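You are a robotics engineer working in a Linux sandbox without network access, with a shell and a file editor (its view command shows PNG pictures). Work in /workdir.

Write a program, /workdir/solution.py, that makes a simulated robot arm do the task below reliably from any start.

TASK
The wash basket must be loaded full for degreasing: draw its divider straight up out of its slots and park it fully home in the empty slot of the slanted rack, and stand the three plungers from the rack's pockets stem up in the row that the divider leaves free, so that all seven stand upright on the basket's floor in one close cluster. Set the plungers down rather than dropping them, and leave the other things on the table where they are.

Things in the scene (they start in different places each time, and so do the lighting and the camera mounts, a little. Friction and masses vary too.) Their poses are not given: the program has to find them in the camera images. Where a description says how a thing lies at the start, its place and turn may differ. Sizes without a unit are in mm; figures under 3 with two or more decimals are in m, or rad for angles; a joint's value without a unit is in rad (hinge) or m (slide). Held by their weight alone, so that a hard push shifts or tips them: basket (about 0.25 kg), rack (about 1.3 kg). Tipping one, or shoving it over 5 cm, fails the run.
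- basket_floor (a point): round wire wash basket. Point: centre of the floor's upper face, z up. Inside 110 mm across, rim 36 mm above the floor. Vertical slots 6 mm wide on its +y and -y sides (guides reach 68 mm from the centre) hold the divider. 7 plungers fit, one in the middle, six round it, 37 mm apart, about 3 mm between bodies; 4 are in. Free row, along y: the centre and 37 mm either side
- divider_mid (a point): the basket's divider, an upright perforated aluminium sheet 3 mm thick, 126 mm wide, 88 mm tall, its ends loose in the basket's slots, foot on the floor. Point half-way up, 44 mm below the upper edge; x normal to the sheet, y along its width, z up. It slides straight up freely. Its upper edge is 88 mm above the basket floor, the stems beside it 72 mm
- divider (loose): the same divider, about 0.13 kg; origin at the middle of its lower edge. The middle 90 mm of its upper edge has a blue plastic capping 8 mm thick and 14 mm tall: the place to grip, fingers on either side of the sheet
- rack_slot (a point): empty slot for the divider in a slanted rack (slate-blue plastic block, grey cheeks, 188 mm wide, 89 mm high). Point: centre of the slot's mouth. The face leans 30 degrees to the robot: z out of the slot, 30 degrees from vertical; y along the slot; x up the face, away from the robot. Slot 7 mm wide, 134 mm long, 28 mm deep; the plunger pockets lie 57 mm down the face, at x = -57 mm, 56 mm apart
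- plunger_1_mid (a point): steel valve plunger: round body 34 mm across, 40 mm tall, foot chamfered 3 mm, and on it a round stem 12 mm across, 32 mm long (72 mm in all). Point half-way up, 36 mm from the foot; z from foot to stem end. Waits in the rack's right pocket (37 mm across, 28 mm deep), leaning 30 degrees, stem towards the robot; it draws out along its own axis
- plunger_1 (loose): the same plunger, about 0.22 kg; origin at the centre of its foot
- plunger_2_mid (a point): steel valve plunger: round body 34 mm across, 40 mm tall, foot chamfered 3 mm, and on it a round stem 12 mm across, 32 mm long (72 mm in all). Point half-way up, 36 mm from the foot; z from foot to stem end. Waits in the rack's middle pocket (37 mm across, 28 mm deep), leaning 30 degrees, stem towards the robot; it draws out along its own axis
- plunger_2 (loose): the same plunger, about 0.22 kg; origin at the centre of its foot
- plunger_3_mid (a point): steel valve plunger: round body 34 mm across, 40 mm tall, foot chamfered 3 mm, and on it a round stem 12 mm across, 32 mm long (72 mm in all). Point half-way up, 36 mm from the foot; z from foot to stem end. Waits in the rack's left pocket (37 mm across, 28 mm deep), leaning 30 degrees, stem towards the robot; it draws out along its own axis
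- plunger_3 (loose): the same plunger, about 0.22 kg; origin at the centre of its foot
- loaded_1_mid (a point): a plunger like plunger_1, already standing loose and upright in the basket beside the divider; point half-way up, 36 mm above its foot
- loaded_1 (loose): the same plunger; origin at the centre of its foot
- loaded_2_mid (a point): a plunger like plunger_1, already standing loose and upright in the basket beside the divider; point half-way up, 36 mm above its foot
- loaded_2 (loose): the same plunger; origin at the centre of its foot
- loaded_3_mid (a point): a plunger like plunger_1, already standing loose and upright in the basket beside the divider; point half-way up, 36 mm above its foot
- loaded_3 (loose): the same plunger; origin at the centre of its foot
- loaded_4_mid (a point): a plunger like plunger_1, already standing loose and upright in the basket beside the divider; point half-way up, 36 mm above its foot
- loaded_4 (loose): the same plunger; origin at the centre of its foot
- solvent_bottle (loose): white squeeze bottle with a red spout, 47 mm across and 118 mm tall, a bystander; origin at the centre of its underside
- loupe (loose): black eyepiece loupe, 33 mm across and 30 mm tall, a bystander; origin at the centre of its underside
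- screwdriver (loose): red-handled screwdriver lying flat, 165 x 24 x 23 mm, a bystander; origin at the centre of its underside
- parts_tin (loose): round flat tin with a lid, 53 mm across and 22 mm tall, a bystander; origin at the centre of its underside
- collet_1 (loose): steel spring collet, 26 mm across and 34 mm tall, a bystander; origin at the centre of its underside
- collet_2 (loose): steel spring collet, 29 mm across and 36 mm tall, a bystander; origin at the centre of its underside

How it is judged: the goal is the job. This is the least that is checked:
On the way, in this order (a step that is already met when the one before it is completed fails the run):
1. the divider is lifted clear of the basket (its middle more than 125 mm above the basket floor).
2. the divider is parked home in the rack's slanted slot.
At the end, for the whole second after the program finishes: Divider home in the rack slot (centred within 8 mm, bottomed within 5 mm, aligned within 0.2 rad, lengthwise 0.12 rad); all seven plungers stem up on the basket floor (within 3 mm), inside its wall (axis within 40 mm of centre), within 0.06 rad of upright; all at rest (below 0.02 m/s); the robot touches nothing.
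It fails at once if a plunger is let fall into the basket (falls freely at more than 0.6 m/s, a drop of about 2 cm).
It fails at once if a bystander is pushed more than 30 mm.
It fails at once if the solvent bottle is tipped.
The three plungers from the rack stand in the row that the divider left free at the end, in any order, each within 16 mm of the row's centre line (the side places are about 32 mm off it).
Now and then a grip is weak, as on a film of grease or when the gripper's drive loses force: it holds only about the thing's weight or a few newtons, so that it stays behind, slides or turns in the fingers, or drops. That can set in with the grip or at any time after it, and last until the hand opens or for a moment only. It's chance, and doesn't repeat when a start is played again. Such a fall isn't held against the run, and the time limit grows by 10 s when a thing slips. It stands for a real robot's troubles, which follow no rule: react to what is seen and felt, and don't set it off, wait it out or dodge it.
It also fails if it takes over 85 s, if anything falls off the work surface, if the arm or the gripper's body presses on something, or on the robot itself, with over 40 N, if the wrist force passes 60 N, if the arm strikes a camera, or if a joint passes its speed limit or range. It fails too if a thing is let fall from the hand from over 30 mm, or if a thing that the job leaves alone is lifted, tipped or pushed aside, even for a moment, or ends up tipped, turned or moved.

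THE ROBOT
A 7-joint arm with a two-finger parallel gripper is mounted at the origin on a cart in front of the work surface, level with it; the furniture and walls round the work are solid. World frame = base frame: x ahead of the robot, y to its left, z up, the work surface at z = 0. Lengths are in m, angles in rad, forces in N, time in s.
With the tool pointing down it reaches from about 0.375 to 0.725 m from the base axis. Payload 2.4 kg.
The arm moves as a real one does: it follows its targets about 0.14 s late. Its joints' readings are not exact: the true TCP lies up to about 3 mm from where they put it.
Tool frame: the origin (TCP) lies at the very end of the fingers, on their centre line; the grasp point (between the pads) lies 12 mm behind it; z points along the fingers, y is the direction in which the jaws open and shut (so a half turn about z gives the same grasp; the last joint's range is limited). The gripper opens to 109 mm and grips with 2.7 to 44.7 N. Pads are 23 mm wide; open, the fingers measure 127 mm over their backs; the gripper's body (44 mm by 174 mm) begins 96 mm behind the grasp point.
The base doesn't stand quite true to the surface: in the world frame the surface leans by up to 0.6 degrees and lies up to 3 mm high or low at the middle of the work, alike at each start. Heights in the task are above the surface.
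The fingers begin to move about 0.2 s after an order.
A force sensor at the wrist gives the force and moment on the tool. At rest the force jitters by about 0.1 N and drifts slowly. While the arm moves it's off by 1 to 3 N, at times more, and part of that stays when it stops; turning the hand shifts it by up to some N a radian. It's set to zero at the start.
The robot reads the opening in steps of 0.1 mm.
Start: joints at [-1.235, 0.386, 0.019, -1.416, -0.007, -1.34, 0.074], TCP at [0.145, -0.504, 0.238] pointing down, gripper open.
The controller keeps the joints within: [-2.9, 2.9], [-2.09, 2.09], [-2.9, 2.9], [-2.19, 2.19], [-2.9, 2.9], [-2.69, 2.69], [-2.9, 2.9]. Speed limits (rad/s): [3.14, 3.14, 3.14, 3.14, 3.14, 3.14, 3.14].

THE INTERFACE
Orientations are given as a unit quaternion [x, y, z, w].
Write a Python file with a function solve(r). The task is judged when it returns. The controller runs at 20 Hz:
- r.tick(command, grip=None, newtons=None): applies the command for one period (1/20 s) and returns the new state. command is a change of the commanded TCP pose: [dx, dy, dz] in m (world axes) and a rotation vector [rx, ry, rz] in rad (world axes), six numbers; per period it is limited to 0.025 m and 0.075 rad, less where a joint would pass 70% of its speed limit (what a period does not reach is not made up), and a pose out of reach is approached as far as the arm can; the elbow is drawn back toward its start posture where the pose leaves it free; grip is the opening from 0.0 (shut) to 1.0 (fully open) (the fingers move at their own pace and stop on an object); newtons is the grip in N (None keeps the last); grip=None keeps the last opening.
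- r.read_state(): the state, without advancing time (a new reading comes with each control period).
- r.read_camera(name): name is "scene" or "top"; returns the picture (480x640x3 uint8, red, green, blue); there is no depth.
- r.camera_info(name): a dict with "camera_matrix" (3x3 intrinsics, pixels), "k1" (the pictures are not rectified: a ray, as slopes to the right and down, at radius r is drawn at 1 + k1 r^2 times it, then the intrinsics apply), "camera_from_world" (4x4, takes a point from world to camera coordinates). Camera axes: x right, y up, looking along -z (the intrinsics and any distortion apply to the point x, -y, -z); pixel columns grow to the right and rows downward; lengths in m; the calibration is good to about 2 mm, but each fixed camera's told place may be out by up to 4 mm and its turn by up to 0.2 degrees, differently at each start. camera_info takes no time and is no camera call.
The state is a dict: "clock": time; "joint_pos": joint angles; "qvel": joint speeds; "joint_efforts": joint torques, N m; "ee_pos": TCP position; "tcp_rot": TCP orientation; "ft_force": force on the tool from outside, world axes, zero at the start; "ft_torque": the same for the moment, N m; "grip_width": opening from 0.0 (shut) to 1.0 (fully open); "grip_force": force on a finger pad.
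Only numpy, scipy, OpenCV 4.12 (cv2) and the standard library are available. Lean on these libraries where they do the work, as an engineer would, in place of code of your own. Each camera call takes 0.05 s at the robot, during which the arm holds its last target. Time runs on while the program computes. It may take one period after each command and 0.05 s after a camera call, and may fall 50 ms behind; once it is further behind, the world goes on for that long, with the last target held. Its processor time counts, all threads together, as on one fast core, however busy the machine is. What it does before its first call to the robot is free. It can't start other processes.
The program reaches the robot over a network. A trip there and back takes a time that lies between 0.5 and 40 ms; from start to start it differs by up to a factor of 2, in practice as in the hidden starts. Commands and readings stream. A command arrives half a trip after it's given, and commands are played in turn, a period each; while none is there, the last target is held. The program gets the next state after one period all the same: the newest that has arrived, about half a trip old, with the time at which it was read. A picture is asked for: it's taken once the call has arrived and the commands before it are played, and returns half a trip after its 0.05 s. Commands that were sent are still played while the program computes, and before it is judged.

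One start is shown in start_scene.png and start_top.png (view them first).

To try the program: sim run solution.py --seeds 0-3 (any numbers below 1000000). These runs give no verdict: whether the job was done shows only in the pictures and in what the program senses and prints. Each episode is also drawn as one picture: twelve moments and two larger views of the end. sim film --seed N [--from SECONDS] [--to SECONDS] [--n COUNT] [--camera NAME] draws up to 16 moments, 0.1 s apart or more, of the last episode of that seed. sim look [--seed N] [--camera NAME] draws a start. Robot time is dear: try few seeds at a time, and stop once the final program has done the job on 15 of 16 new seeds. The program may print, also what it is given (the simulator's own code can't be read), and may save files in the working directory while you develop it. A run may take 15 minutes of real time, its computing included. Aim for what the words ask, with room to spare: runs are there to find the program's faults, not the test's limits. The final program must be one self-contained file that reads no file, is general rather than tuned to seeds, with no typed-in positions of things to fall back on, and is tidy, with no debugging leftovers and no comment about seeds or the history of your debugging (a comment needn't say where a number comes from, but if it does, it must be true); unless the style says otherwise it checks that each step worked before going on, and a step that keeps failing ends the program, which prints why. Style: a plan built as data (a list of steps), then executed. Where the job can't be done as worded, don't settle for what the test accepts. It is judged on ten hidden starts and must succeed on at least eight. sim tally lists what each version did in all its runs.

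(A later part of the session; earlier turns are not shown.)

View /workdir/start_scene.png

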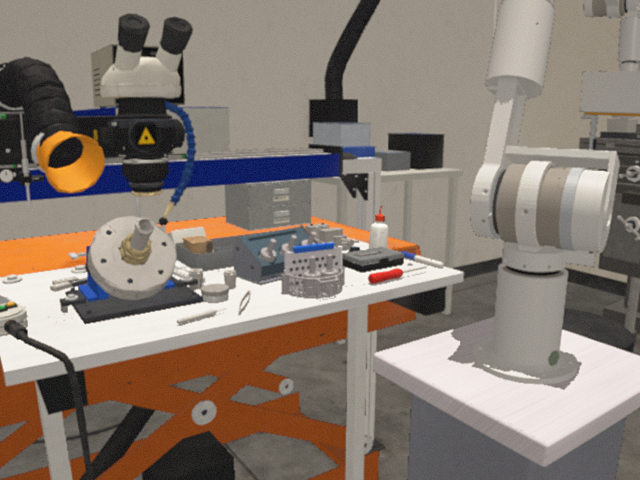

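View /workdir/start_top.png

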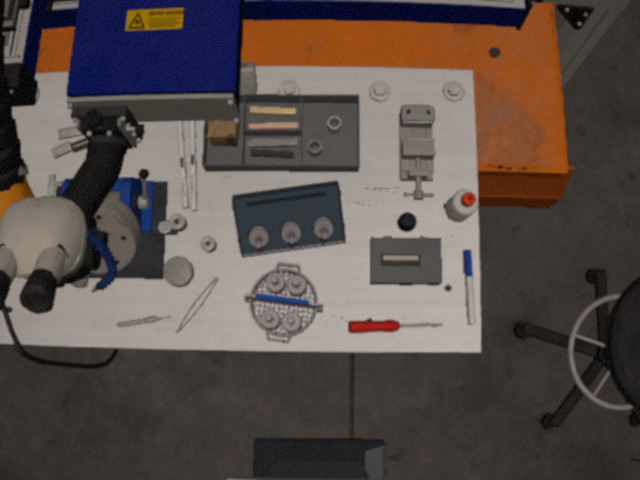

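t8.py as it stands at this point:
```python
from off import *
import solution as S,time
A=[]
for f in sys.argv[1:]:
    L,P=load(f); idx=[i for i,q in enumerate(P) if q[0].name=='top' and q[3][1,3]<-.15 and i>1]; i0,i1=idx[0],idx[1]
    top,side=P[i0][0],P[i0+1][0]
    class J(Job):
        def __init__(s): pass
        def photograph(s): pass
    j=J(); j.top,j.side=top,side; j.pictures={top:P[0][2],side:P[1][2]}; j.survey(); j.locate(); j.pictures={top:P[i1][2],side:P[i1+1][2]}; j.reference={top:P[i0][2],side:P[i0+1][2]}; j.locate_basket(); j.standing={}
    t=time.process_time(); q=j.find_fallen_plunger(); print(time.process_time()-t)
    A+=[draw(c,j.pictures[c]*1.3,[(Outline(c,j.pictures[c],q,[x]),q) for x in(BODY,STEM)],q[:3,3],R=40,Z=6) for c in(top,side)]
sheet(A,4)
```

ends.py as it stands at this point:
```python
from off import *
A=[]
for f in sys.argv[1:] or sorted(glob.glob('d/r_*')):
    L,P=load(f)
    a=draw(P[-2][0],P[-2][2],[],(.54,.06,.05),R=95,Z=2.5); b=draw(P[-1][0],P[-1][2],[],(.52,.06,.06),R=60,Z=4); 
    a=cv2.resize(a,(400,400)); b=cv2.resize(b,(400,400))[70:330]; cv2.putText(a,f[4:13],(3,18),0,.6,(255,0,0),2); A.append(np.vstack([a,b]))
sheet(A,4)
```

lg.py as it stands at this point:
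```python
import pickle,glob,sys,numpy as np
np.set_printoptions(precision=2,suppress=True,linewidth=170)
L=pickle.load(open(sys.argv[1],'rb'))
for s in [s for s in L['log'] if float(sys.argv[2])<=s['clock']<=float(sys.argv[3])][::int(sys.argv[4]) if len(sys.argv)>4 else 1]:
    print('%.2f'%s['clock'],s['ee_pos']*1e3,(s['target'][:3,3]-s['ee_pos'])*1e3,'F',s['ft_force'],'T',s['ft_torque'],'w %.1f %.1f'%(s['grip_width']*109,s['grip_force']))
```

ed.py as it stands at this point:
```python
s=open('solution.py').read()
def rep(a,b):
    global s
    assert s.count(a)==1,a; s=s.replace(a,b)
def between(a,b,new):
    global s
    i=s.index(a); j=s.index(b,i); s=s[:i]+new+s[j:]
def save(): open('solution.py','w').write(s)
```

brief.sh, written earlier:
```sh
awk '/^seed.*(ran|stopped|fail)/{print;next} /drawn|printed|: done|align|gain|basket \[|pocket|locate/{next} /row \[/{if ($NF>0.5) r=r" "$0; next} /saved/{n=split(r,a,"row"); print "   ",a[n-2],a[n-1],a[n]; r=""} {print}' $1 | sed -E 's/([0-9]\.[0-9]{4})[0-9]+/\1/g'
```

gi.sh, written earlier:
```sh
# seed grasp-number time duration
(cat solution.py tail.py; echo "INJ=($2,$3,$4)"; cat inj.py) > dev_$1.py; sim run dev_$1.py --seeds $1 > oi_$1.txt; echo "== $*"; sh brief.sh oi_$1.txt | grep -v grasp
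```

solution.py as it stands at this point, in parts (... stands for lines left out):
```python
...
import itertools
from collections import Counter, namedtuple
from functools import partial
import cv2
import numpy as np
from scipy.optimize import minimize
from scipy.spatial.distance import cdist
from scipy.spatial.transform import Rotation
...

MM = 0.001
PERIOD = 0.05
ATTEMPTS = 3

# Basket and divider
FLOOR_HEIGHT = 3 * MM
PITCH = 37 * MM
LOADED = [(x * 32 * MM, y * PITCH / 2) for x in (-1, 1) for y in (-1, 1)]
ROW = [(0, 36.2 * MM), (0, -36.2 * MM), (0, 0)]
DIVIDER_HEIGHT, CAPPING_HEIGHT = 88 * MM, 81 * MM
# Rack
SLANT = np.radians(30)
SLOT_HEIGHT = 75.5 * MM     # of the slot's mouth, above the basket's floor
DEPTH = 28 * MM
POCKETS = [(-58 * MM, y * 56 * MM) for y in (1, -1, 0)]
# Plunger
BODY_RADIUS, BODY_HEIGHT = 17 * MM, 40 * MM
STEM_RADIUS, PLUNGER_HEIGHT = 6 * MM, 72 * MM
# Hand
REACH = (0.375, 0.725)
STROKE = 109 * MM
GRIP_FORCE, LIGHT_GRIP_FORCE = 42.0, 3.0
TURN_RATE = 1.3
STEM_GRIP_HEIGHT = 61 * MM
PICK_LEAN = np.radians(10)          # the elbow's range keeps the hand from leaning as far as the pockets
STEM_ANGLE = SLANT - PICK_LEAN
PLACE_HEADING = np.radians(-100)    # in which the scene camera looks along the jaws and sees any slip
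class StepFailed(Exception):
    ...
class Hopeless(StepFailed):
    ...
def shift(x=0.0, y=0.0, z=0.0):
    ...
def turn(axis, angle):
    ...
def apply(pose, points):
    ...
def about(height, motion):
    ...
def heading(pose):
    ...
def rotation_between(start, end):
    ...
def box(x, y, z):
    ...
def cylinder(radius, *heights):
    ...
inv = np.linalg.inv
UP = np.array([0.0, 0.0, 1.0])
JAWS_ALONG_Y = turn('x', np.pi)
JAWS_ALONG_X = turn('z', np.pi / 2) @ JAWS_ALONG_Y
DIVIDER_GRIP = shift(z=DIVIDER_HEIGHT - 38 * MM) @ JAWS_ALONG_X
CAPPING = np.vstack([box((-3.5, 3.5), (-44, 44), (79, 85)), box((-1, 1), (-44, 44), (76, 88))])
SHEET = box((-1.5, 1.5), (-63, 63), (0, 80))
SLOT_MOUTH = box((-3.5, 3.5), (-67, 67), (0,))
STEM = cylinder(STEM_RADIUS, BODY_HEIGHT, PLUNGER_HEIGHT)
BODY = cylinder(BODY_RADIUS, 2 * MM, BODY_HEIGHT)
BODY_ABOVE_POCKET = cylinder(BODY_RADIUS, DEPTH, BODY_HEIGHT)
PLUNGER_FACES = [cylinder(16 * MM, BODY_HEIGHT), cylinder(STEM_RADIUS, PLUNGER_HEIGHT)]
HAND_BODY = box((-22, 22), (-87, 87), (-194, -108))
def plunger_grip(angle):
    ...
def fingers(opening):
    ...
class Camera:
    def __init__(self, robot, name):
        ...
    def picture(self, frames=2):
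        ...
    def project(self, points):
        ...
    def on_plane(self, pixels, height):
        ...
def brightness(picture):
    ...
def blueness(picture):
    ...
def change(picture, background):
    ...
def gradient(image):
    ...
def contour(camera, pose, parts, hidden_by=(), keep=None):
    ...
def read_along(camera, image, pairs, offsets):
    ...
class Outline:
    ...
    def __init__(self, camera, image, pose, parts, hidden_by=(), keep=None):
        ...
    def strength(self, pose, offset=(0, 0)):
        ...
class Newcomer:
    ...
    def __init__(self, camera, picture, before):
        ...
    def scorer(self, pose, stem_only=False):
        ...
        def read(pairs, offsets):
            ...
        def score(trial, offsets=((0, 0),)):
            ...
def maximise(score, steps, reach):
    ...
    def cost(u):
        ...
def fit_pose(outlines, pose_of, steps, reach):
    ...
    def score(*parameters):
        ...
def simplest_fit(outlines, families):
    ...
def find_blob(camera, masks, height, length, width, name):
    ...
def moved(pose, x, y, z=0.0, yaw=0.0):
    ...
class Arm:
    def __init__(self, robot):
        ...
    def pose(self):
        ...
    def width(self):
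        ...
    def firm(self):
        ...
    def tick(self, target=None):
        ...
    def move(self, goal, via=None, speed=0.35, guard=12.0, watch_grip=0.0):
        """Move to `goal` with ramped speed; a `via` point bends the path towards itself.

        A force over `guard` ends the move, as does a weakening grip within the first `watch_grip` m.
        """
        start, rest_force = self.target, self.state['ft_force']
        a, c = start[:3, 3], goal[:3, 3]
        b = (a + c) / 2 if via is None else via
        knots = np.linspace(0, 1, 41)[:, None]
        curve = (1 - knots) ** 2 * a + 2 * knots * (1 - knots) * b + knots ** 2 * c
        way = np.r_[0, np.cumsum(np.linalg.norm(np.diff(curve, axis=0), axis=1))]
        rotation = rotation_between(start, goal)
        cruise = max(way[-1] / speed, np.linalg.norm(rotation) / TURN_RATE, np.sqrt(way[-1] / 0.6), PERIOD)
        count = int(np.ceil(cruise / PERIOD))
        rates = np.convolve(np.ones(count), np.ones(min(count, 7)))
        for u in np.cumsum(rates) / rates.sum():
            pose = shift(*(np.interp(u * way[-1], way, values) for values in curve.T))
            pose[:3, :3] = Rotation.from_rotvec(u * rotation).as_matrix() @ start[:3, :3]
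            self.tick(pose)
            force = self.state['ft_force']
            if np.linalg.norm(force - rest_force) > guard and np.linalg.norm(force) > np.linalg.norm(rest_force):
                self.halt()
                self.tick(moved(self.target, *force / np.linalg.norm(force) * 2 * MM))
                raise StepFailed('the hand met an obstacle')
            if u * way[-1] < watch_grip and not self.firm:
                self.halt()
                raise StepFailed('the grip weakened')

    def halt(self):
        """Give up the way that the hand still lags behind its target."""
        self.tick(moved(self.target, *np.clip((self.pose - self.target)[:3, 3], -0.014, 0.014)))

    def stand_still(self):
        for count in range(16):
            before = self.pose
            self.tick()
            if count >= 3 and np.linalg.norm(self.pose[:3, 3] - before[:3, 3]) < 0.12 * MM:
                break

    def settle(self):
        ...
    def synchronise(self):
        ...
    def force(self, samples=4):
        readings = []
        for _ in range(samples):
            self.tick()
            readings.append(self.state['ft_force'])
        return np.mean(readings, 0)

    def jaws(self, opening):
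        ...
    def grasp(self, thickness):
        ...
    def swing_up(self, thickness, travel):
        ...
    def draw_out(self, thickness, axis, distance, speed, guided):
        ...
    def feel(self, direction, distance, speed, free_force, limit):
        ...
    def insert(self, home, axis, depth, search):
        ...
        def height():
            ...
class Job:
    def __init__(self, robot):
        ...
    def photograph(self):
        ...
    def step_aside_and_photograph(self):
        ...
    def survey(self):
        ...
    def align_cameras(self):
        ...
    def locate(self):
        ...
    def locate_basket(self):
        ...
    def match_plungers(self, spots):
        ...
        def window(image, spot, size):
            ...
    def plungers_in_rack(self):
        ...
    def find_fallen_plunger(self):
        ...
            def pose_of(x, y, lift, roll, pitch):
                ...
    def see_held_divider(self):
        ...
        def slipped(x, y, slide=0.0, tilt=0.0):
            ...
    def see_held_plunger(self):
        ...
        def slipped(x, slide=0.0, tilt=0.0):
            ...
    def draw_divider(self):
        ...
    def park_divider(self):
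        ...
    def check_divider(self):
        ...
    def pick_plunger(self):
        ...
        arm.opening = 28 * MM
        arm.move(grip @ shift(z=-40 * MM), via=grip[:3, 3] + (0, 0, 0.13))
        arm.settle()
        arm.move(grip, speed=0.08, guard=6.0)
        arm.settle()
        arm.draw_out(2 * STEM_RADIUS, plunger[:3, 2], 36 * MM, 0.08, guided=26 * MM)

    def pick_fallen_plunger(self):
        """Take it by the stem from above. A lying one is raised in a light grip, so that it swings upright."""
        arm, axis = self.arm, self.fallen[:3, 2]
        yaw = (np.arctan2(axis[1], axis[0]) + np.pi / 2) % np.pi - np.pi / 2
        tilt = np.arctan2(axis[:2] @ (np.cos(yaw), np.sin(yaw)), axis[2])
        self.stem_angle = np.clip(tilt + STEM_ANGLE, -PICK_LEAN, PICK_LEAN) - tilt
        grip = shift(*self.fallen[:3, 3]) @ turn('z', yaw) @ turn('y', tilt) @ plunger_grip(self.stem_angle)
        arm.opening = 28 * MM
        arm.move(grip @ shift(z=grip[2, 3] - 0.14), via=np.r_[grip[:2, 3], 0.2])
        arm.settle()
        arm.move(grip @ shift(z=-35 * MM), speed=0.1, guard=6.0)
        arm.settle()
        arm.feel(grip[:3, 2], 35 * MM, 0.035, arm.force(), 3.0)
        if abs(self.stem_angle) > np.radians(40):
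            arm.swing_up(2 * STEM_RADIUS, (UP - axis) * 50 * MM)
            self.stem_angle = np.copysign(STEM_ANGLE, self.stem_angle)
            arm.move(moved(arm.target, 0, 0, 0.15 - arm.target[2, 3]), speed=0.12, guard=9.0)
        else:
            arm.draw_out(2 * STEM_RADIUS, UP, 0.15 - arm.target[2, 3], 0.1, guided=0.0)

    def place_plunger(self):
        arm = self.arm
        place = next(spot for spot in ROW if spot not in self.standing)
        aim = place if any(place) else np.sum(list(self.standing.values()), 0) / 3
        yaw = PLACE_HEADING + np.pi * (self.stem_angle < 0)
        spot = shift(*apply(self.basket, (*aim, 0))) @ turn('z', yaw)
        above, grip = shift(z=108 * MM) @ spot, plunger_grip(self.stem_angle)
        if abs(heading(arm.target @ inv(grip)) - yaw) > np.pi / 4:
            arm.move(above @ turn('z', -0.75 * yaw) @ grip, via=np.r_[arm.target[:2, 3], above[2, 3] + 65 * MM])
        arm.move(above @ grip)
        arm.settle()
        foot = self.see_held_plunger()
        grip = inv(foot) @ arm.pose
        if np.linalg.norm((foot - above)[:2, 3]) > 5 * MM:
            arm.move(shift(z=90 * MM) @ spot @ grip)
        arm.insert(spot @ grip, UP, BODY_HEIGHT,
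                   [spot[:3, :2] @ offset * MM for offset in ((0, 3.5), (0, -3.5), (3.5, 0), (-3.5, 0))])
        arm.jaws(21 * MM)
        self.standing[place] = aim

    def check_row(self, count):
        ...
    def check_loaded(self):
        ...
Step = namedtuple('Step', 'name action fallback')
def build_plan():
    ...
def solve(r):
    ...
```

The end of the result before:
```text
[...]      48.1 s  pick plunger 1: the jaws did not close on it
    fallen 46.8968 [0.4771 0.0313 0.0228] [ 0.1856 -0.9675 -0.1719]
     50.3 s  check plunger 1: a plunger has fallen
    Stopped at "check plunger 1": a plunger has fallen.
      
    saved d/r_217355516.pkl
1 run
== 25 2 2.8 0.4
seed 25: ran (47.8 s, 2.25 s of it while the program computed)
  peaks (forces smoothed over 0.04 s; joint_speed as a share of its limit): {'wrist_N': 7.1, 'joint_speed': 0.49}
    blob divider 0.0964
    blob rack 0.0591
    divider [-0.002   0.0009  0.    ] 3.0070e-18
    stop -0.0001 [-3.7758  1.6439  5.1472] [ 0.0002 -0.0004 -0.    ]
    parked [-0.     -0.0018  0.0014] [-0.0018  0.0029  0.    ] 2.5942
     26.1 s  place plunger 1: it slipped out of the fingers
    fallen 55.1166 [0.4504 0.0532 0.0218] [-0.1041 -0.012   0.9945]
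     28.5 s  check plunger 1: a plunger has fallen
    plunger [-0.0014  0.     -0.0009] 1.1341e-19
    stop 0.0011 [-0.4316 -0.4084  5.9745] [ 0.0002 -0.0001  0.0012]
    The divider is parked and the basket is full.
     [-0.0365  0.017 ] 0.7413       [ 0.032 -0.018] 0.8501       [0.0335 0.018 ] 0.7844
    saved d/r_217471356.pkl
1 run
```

```bash
cd /workdir; python3 t8.py d/r_*.pkl | grep fallen; cp d/t.png d/s.png; python3 ends.py; python3 lg.py d/r_217231236.pkl 29.5 33.3 3; echo; python3 lg.py d/r_217355516.pkl 30 36 3; python3 - <<'E'
import pickle,glob,numpy as np
for f in sorted(glob.glob('d/r_*')):
    L=pickle.load(open(f,'rb'))['log']; print(f,[(round(s['clock'],2),s['ft_force'].round(),(s['ee_pos']*1e3).round()) for s in L if np.linalg.norm(s['ft_force'])>13][:5])
E
```

View /workdir/d/s.png

View /workdir/d/t.png

```text
fallen 57.61896044396899 [0.49 0.13 0.03] [-0.64 -0.41  0.64]
fallen 61.762674098556026 [0.45 0.07 0.02] [-0.32 -0.93  0.19]
fallen 39.94051997191342 [0.48 0.03 0.02] [ 0.13 -0.99 -0.1 ]
fallen 51.56905414127318 [0.45 0.05 0.02] [-0.14  0.06  0.99]
29.51 [434.32  18.86 137.27] [ 0.3   0.43 -3.12] F [-0.14  0.    0.12] T [-0.1   0.06  0.02] w 28.0 0.0
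29.66 [436.49  19.75 132.86] [-1.28  1.21 -8.78] F [ 0.66 -0.4  -0.08] T [-0.11  0.03 -0.  ] w 28.0 0.0
29.81 [436.37  21.59 121.48] [ -0.35   1.71 -11.49] F [-0.41 -0.2   0.78] T [-0.11  0.05  0.  ] w 28.0 0.0
29.96 [436.65  23.88 107.59] [  0.19   1.77 -11.68] F [ 0.23  0.18 -0.18] T [-0.12  0.05 -0.  ] w 28.0 0.0
30.11 [437.27  26.21  93.47] [  0.38   1.78 -11.64] F [-1.13 -1.44 -0.36] T [-0.1   0.04 -0.  ] w 28.0 0.0
30.26 [438.02  28.55  79.37] [  0.45   1.79 -11.63] F [-0.16 -0.   -0.43] T [-0.12  0.05  0.01] w 28.0 0.0
30.41 [438.64  30.75  66.17] [ 0.42  1.26 -8.49] F [ 0.3  -0.44 -0.19] T [-0.1   0.04  0.  ] w 28.0 0.0
30.56 [439.07  32.19  57.43] [ 0.22  0.5  -3.78] F [ 0.08 -0.82  0.23] T [-0.11  0.04 -0.01] w 28.0 0.0
30.71 [439.33  32.68  54.29] [-0.04  0.01 -0.64] F [-0.37 -0.44 -0.1 ] T [-0.1   0.03 -0.  ] w 28.0 0.0
30.86 [439.07  32.72  53.67] [ 0.22 -0.04 -0.02] F [-0.22 -0.36 -0.14] T [-0.1   0.04  0.02] w 28.0 0.0
31.01 [438.59  32.71  53.34] [ 0.7  -0.02  0.31] F [-0.02 -0.46 -0.25] T [-0.1   0.04  0.01] w 28.0 0.0
31.16 [438.4  32.7  53.2] [ 0.89 -0.01  0.45] F [ 0.04 -0.39  0.13] T [-0.1   0.05  0.01] w 28.0 0.0
31.31 [438.91  32.74  53.44] [ 0.38 -0.05  0.21] F [ 0.05 -0.34  0.05] T [-0.1   0.04  0.02] w 28.0 0.0
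31.46 [439.04  32.88  53.  ] [ 0.45  0.38 -2.79] F [-0.8  -0.07 -0.11] T [-0.1   0.07  0.01] w 28.0 0.0
31.61 [441.01  33.59  49.73] [-1.23  0.53 -4.69] F [-0.24 -0.17 -0.07] T [-0.09  0.03 -0.  ] w 28.0 0.0
31.76 [440.9   34.43  44.52] [-0.81  0.55 -4.66] F [-0.24 -0.4   0.49] T [-0.1   0.04  0.01] w 28.0 0.0
31.91 [440.77  34.9   40.53] [-0.06  0.06  0.43] F [-2.7  -0.57 18.74] T [0.48 0.6  0.12] w 28.0 9.2
32.06 [440.73  34.92  40.72] [-0.02  0.04  0.24] F [-1.48 -0.47 10.79] T [0.23 0.25 0.05] w 28.0 5.3
32.21 [440.7   34.93  40.86] [0.01 0.03 0.1 ] F [-0.35 -0.27  6.36] T [0.1  0.06 0.02] w 28.0 3.1
32.36 [438.83  35.55  40.8 ] [ 1.88 -0.59  0.16] F [-4.13  1.37  4.87] T [0.27 0.87 0.15] w 19.0 2.3
32.51 [438.19  35.47  40.71] [ 2.53 -0.51  0.25] F [-4.19  0.38  6.19] T [0.2  0.82 0.12] w 1.8 3.0
32.66 [438.12  35.47  40.68] [ 2.6  -0.51  0.28] F [-3.35  0.19  7.05] T [0.21 0.7  0.11] w 0.4 3.4
32.81 [438.1   35.47  40.67] [ 2.61 -0.51  0.29] F [-3.22  0.37  7.36] T [0.23 0.66 0.1 ] w 0.4 3.6
32.96 [441.75  34.18  40.99] [-1.03  0.78 -0.03] F [ 1.99 -0.49  2.92] T [-0.09 -0.29 -0.06] w 9.5 1.2
33.11 [441.72  32.85  40.97] [-1.01  2.12 -0.01] F [ 0.78 -0.51  2.58] T [ 0.01 -0.15 -0.04] w 26.3 1.2
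33.26 [441.42  32.82  40.96] [-0.71  2.14  0.  ] F [ 1.04 -1.    2.74] T [-0.2  -0.17 -0.06] w 27.9 1.5

30.02 [488.75 -33.1  138.78] [-0.35  1.11 -0.84] F [-0.24 -0.55  0.58] T [-0.14 -0.01 -0.  ] w 28.0 0.0
30.17 [488.73 -32.08 137.69] [-0.33  0.09  0.25] F [-0.27  0.    0.44] T [-0.11 -0.01  0.02] w 28.0 0.0
30.32 [488.45 -31.94 136.78] [-0.05 -0.05  1.16] F [-0.22 -0.08  0.06] T [-0.12 -0.02 -0.01] w 28.0 0.0
30.47 [488.39 -31.92 136.84] [-0.01  0.05  0.42] F [-0.14 -0.01  0.38] T [-0.12 -0.01  0.01] w 28.0 0.0
30.62 [488.5  -31.61 135.51] [-0.26  0.8  -4.32] F [-0.14 -0.21  0.12] T [-0.11 -0.01  0.  ] w 28.0 0.0
30.77 [488.76 -30.38 130.12] [ -0.8    1.7  -11.09] F [-0.48 -0.62  0.63] T [-0.12 -0.   -0.02] w 28.0 0.0
30.92 [488.22 -28.43 117.31] [ -0.59   2.22 -12.45] F [-0.84 -0.21 -0.25] T [-0.13 -0.02 -0.  ] w 28.0 0.0
31.07 [487.76 -25.82 102.76] [ -0.46   2.09 -12.08] F [ 0.79 -0.41  0.73] T [-0.13 -0.01 -0.01] w 28.0 0.0
31.22 [487.4  -23.27  88.33] [ -0.42   2.02 -11.81] F [-0.26 -0.24 -0.37] T [-0.11 -0.01 -0.01] w 28.0 0.0
31.37 [487.06 -20.76  74.06] [ -0.42   1.99 -11.72] F [0.18 0.7  0.21] T [-0.12 -0.01 -0.01] w 28.0 0.0
31.52 [486.72 -18.27  59.88] [ -0.39   1.85 -11.04] F [ 0.27 -0.64  0.73] T [-0.12  0.01 -0.  ] w 28.0 0.0
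31.67 [486.34 -16.45  47.78] [-0.2   1.45 -7.04] F [-0.48 -0.51  0.3 ] T [-0.19 -0.   -0.02] w 28.0 0.2
31.82 [486.18 -15.65  42.21] [-0.08  1.   -3.5 ] F [-0.58 -1.49 11.95] T [ 0.11 -0.06 -0.03] w 28.0 6.0
31.97 [486.64 -16.42  41.84] [-0.53  1.78 -3.13] F [-3.03 -0.71 18.56] T [0.64 0.24 0.09] w 28.0 10.5
32.12 [486.71 -16.39  41.74] [-0.6   1.74 -3.03] F [-3.88 -0.82 22.85] T [0.78 0.4  0.14] w 28.0 12.5
32.27 [486.72 -16.42  41.68] [-0.62  1.77 -2.97] F [-4.46 -1.04 25.31] T [0.89 0.48 0.16] w 27.9 13.6
32.42 [486.73 -16.42  41.68] [-0.63  1.78 -2.97] F [-4.5 -1.  25.4] T [0.88 0.47 0.16] w 27.9 13.7
32.57 [486.73 -16.42  41.68] [-0.63  1.78 -2.97] F [-4.53 -1.02 25.49] T [0.89 0.47 0.17] w 27.9 13.7
32.72 [486.74 -16.43  41.61] [-0.48  1.34 -2.16] F [-5.27 -1.22 28.78] T [0.98 0.54 0.19] w 27.9 15.2
32.87 [486.84 -16.91  41.33] [-0.74  2.26 -2.62] F [-6.79 -0.56 36.96] T [1.47 0.72 0.28] w 27.9 18.8
33.02 [486.86 -16.91  41.31] [-0.76  2.27 -2.6 ] F [-7.05 -0.54 37.8 ] T [1.52 0.79 0.31] w 27.9 19.2
33.17 [486.86 -16.91  41.32] [-0.76  2.27 -2.61] F [-7.09 -0.62 37.72] T [1.48 0.79 0.3 ] w 27.9 19.1
33.32 [486.98 -16.92  41.19] [-1.02  3.18 -7.65] F [-10.06  -1.2   44.72] T [1.66 1.36 0.44] w 27.9 22.4
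33.47 [486.94 -17.15  41.3 ] [ 0.04  0.23 -0.11] F [-5.89 -0.39 35.17] T [1.42 0.6  0.26] w 27.9 18.0
33.62 [486.97 -16.99  41.45] [ 0.05  0.58 -3.73] F [-5.4  -0.99 31.4 ] T [1.14 0.52 0.23] w 27.9 16.3
33.77 [487.25 -17.61  41.08] [-0.34  2.08 -8.54] F [-11.48  -0.55  47.41] T [2.04 1.52 0.54] w 27.9 23.2
33.92 [487.23 -17.42  41.25] [ 0.02 -0.19 -0.17] F [-6.97 -0.34 37.51] T [1.49 0.82 0.34] w 27.9 18.8
34.07 [487.26 -17.11  41.41] [-0.02  0.05 -3.79] F [-5.76 -0.5  33.15] T [1.25 0.59 0.27] w 27.9 16.8
34.22 [487.42 -17.42  41.16] [-0.06  0.18  0.06] F [-9.65  0.23 43.82] T [1.95 1.3  0.5 ] w 27.9 21.5
34.37 [487.31 -17.08  41.45] [ 0.04 -0.17 -0.24] F [-5.04 -0.76 31.09] T [1.12 0.49 0.24] w 27.9 15.9
34.52 [487.39 -17.15  41.39] [ 0.03  0.69 -5.37] F [-6.54  0.48 34.09] T [1.52 0.72 0.32] w 27.9 17.3
34.67 [487.45 -17.19  41.25] [-0.01  0.02 -0.  ] F [-8.29 -0.75 40.27] T [1.5  1.05 0.41] w 27.9 20.1
34.82 [487.35 -16.98  41.49] [ 0.09 -0.19 -0.25] F [-4.61 -0.9  30.07] T [1.05 0.44 0.23] w 27.9 15.6
34.97 [487.32 -17.04  41.5 ] [ 0.12 -0.13 -0.26] F [-4.44 -0.63 29.79] T [1.09 0.42 0.23] w 27.9 15.4
35.12 [492.19 -16.88  41.61] [-4.75 -0.29 -0.37] F [ 2.24 -1.73 17.  ] T [ 0.24 -0.67 -0.13] w 12.1 8.8
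35.27 [491.12 -18.83  41.2 ] [-3.68  1.66  0.04] F [ 1.01 -1.96 17.69] T [ 0.53 -0.42 -0.08] w 0.6 12.8
35.42 [491.15 -18.74  41.19] [-3.71  1.57  0.05] F [ 0.55 -2.16 17.72] T [ 0.36 -0.3  -0.07] w 0.4 13.1
35.57 [491.2  -18.75  41.17] [-3.76  1.58  0.07] F [ 0.55 -2.55 18.51] T [ 0.42 -0.33 -0.1 ] w 0.4 13.5
35.72 [489.04 -18.95  41.25] [-1.6   1.78 -0.01] F [-1.54 -1.5  20.65] T [0.49 0.08 0.02] w 16.4 10.7
35.87 [485.1  -19.66  41.24] [2.34 2.49 0.  ] F [-7.97 -1.03 28.67] T [1.04 1.26 0.41] w 27.4 14.6
d/r_217132450.pkl [(31.82, array([-6., -1., 17.]), array([460., 117.,  38.])), (31.88, array([-7., -2., 26.]), array([461., 117.,  38.])), (31.93, array([-8., -1., 29.]), array([462., 116.,  38.])), (31.98, array([-8., -1., 30.]), array([463., 116.,  38.])), (32.02, array([-8., -1., 31.]), array([463., 116.,  38.]))]
d/r_217231236.pkl [(31.91, array([-3., -1., 19.]), array([441.,  35.,  41.])), (31.96, array([-3., -0., 17.]), array([441.,  35.,  41.])), (32.01, array([-2., -1., 14.]), array([441.,  35.,  41.])), (41.48, array([-3., -1., 16.]), array([447.,  33.,  40.])), (41.53, array([-4., -1., 20.]), array([447.,  33.,  40.]))]
d/r_217355516.pkl [(31.87, array([-2., -1., 15.]), array([486., -16.,  42.])), (31.92, array([-3., -0., 16.]), array([486., -17.,  42.])), (31.97, array([-3., -1., 19.]), array([487., -16.,  42.])), (32.02, array([-3., -1., 20.]), array([487., -16.,  42.])), (32.07, array([-4., -1., 22.]), array([487., -16.,  42.]))]
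d/r_217471356.pkl []
```

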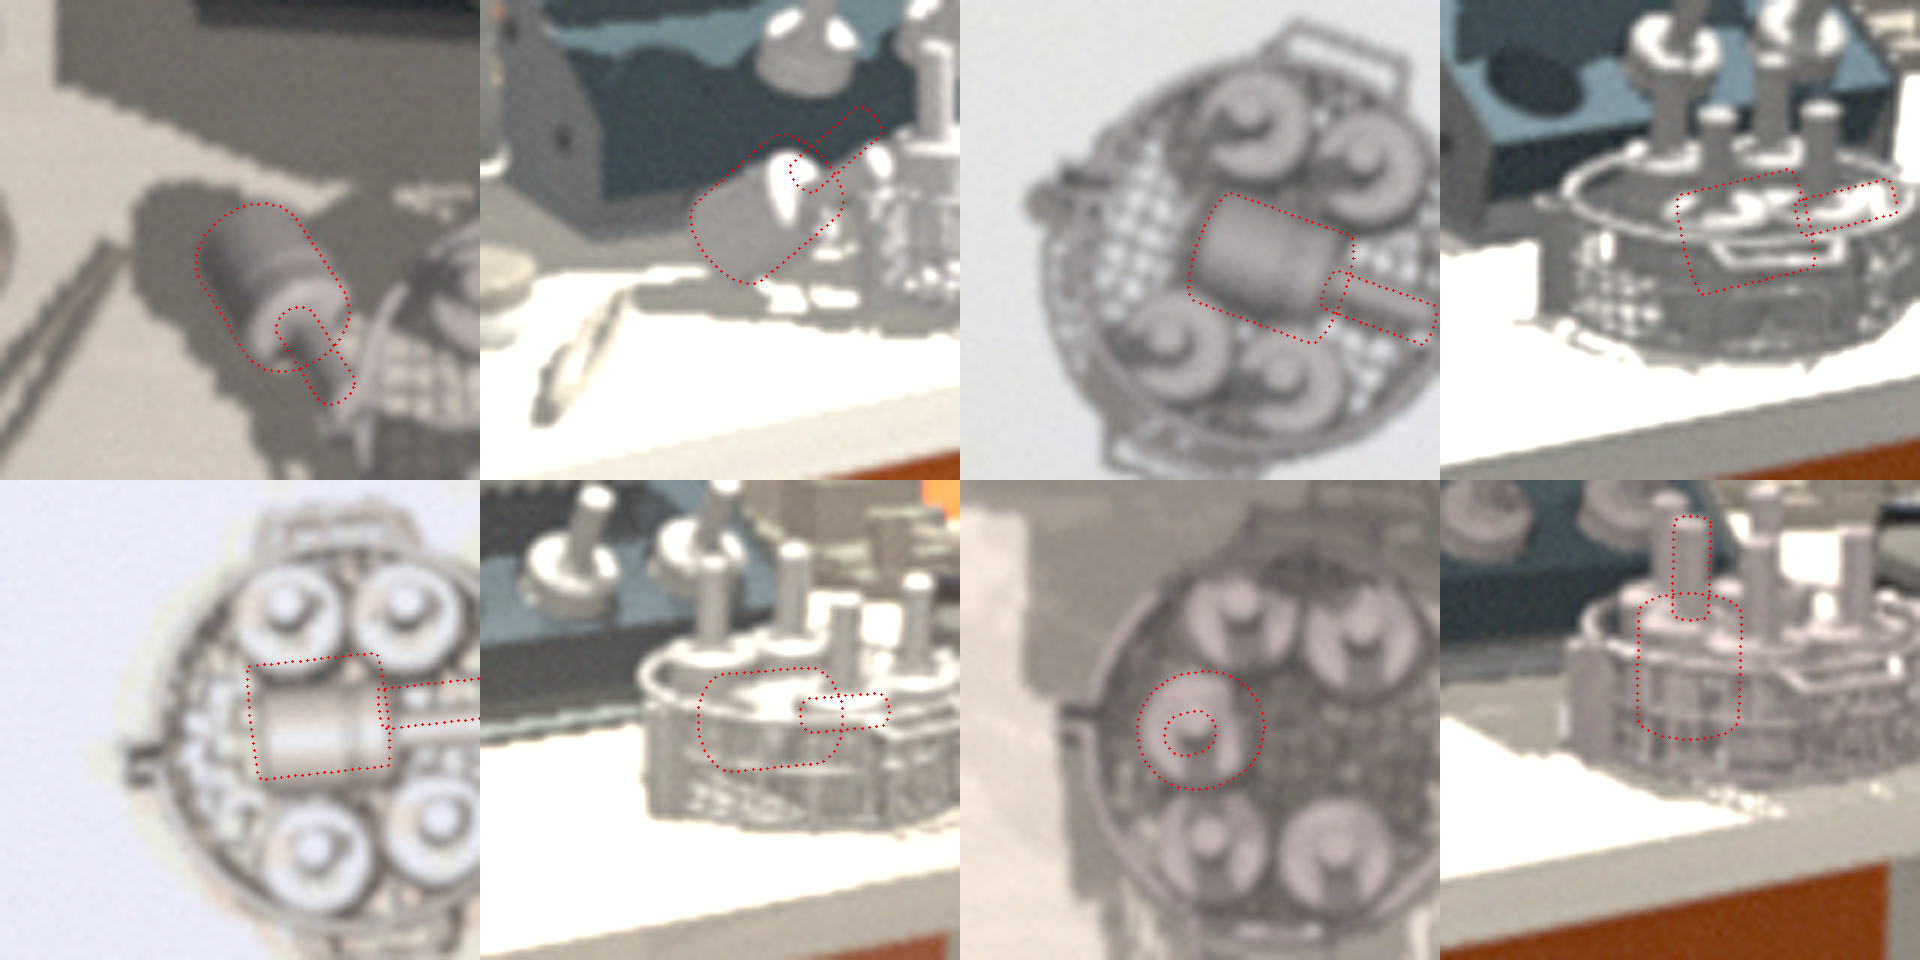

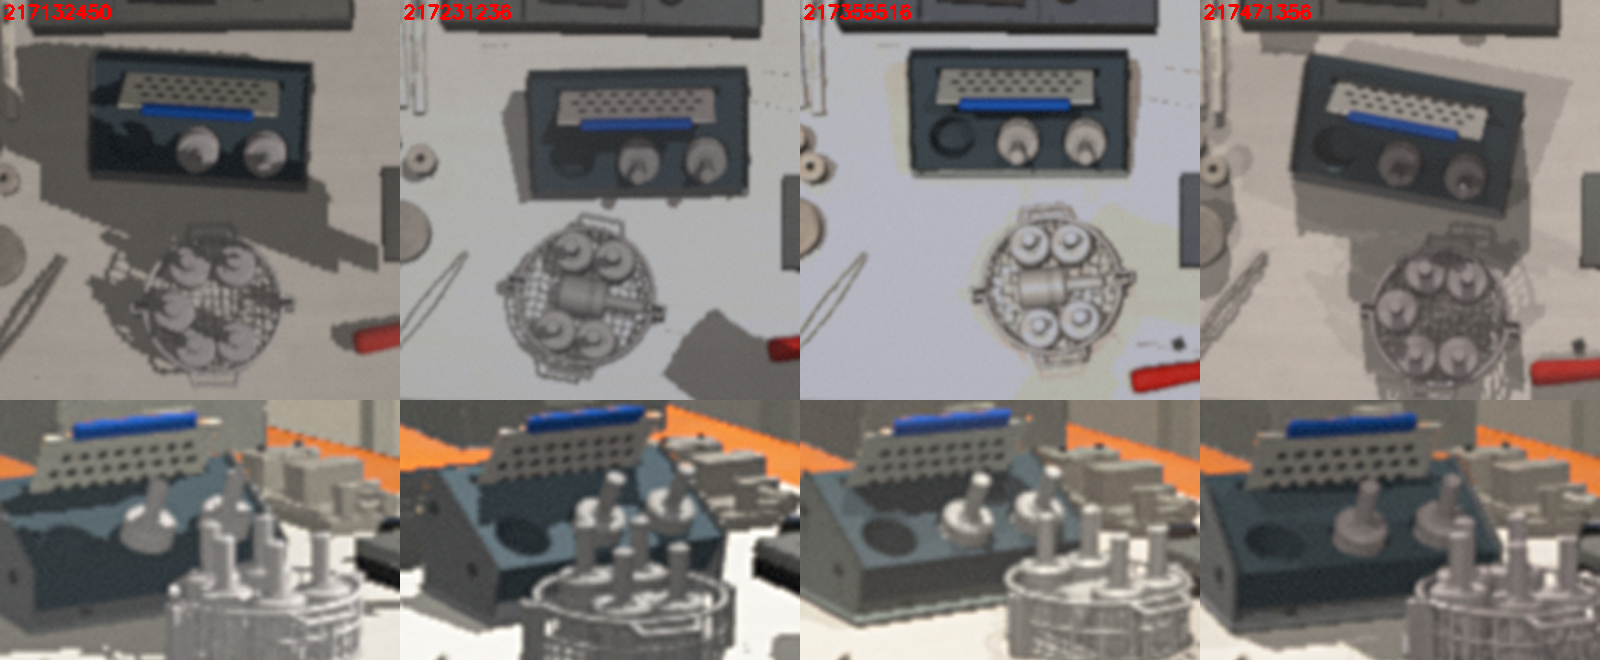

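```bash
cd /workdir; python3 - <<'E'
from ed import *
rep("ROW = [(0, 36.2 * MM), (0, -36.2 * MM), (0, 0)]","CENTRE = (0, 0)\nROW = [CENTRE, (0, 36 * MM), (0, -36 * MM)]     # the outer two half-way between centre plunger and wall")
rep("PITCH = 37 * MM\n","BASKET_RADIUS = 55 * MM\nPITCH = 37 * MM\n")
rep("for y in (1, -1, 0)]","for y in (0, 1, -1)]")
rep("        aim = place if any(place) else np.sum(list(self.standing.values()), 0) / 3\n","        aim = np.add(place, (0, self.standing.get(CENTRE, CENTRE)[1] / 2))\n")
between("            force = self.state['ft_force']\n            if np.linalg.norm(force - rest","            if u * way[-1] < watch","            self.check_force(rest_force, guard)\n")
rep('''    def halt(self):''','''    def check_force(self, rest_force, guard):
        force = self.state['ft_force']
        if np.linalg.norm(force - rest_force) > guard and np.linalg.norm(force) > np.linalg.norm(rest_force):
            self.halt()
            self.tick(moved(self.target, *force / np.linalg.norm(force) * 2 * MM))
            raise StepFailed('the hand met an obstacle')

    def halt(self):''')
rep('''            self.tick()
            if count >= 3 and np.linalg.norm(self.pose''','''            self.tick()
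            self.check_force(np.zeros(3), 14.0)
            if count >= 3 and np.linalg.norm(self.pose''')
between("        self.stem_angle = np.clip(tilt + STEM","        if abs(self.stem_angle) > np.radians(40)",'''        lean = np.clip(tilt + STEM_ANGLE, -PICK_LEAN, PICK_LEAN) if abs(tilt) < np.radians(70) else 0.0
        self.stem_angle = lean - tilt
        plunger = shift(*self.fallen[:3, 3]) @ turn('z', yaw) @ turn('y', tilt)
        arm.opening = 19 * MM if self.fallen[2, 2] < 0.5 else 26 * MM
        grip = max((plunger @ shift(z=offset * MM) @ plunger_grip(self.stem_angle)
                    for offset in ((0,) if lean else (0, 2, -2, 4, -4, 6, -6, 8))), key=self.finger_room)
        arm.move(grip @ shift(z=grip[2, 3] - 0.14), via=np.r_[grip[:2, 3], 0.2])
        arm.settle()
        way = max(25 * MM, 55 * MM - grip[2, 3])
        arm.move(grip @ shift(z=-way), speed=0.1, guard=6.0)
        arm.settle()
        if arm.feel(grip[:3, 2], way, 0.03, arm.force(), 3.0) is not None:
            arm.move(arm.target @ shift(z=-1.5 * MM))
''')
rep('''    def pick_fallen_plunger''','''    def finger_room(self, hand):
        """How far the open fingertips stay from the basket's wall and the plungers in it, up to 3 mm."""
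        corners = np.vstack(fingers(self.arm.opening))
        tips = apply(inv(self.basket) @ hand, corners[corners[:, 2] == 0])[:, :2]
        radii = np.linalg.norm(tips, axis=1)
        return min(3 * MM, max(BASKET_RADIUS - radii.max(), radii.min() - BASKET_RADIUS),
                   cdist(tips, LOADED + list(self.standing.values())).min() - BODY_RADIUS)

    def pick_fallen_plunger''')
save()
E
mv d/r_* d/old/; sed -i 's/blob|//; s/|gain|/|gain|blob|/' brief.sh; sed -i "s/|locate\/{next}/|locate\/{next}/" brief.sh
sh gi.sh 21 2 1.55 0.4; sh gi.sh 22 2 1.9 0.4; sh gi.sh 28 2 1.15 0.4;  sh gi.sh 29 2 2.4 0.4; python3 t8.py d/r_*.pkl | grep fallen; cp d/t.png d/s.png; python3 ends.py
```

View /workdir/d/s.png

View /workdir/d/t.png

```text
== 21 2 1.55 0.4
seed 21: ran (44.11 s, 1.88 s of it while the program computed)
  peaks (forces smoothed over 0.04 s; joint_speed as a share of its limit): {'wrist_N': 6.35, 'joint_speed': 0.51}
    divider [ 0.0001 -0.0011  0.    ] -5.0761e-18
    stop -0.0005 [-2.3061 -0.3797  2.8796] [ 0.0004  0.     -0.0004]
    parked [0.     0.0005 0.0004] [ 0.004  -0.0091  0.    ] 2.5498
     23.2 s  place plunger 1: it slipped out of the fingers
    fallen 47.5221 [0.4567 0.0785 0.0254] [-0.0954 -0.0398  0.9946]
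     25.0 s  check plunger 1: a plunger has fallen
    plunger [-0.0012 -0.     -0.0028] 5.1555e-21
    stop 0.0010 [-0.1373 -0.4858  5.1067] [0.0002 0.0003 0.0011]
    The divider is parked and the basket is full.
     [-0.034   0.0185] 0.9687       [ 0.0325 -0.0185] 0.9675       [0.0335 0.0195] 0.9484
    saved d/r_217642920.pkl
1 run
== 22 2 1.9 0.4
seed 22: ran (27.32 s, 0.49 s of it while the program computed)
  peaks (forces smoothed over 0.04 s; joint_speed as a share of its limit): {'wrist_N': 9.28, 'joint_speed': 0.51}
    divider [-0.0007 -0.0007 -0.    ] -2.7797e-19
    stop 9.1934e-05 [-4.5781  0.9368  5.0548] [0.0002 0.0005 0.0002]
    parked [ 0.     -0.0001  0.002 ] [ 0.0018 -0.0041  0.    ] 2.8015
     23.7 s  place plunger 1: it slipped out of the fingers
    The divider is parked and the basket is full.
     [-0.033   0.0185] 0.9601       [ 0.033  -0.0195] 0.9528       [0.033 0.019] 0.9684
    saved d/r_217702970.pkl
1 run
== 28 2 1.15 0.4
seed 28: ran (46.6 s, 2.38 s of it while the program computed)
  peaks (forces smoothed over 0.04 s; joint_speed as a share of its limit): {'wrist_N': 9.1, 'joint_speed': 0.46}
    divider [-0.0011  0.0002  0.    ] -1.6206e-18
    stop -0.0002 [-4.7059  1.0874  6.0016] [ 0.0004 -0.0004  0.    ]
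    parked [0.     0.0007 0.0013] [ 0.021  -0.0079  0.0001] 2.7083
     22.6 s  place plunger 1: it slipped out of the fingers
    fallen 89.8935 [ 0.5473 -0.0727  0.0175] [-0.9998  0.0065  0.0209]
     24.4 s  check plunger 1: a plunger has fallen
    plunger [-0.0067  0.     -0.0061] -1.1498e-19
    stop 0.0013 [-0.081  -0.4605  5.8388] [0.0003 0.0004 0.0013]
    The divider is parked and the basket is full.
     [-0.032   0.0185] 0.9684       [ 0.0295 -0.0195] 0.9661       [0.033 0.02 ] 0.9784
    saved d/r_217807875.pkl
1 run
== 29 2 2.4 0.4
seed 29: ran (46.6 s, 2.17 s of it while the program computed)
  peaks (forces smoothed over 0.04 s; joint_speed as a share of its limit): {'wrist_N': 10.03, 'joint_speed': 0.52}
    divider [-0.001  -0.0002  0.    ] 3.9205e-18
    stop -0.0007 [-5.5907  1.5424  6.9999] [ 0.0007 -0.0007 -0.0005]
    parked [ 0.     -0.0002  0.0008] [ 0.0104 -0.0103  0.0001] 2.8186
     25.6 s  place plunger 1: it slipped out of the fingers
    fallen 46.4760 [0.4531 0.0471 0.0219] [-0.0209  0.0142  0.9997]
     28.0 s  check plunger 1: a plunger has fallen
    plunger [0.0029 0.     0.0015] -3.9619e-20
    stop 0.0020 [-0.8661 -0.1052  5.9054] [ 0.0002 -0.0001  0.0021]
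    The divider is parked and the basket is full.
     [-0.033   0.0185] 0.9503       [ 0.033  -0.0185] 0.9237       [0.033 0.018] 0.9409
    saved d/r_217932388.pkl
1 run
fallen 47.010239518273444 [0.46 0.08 0.02] [-0.1  -0.09  0.99]
fallen 48.94912649970094 [0.48 0.02 0.03] [-0.27  0.14  0.95]
fallen 89.93892469537565 [ 0.55 -0.07  0.02] [-1.    0.02  0.03]
fallen 46.59513521905386 [0.45 0.05 0.02] [-0.02  0.01  1.  ]
```

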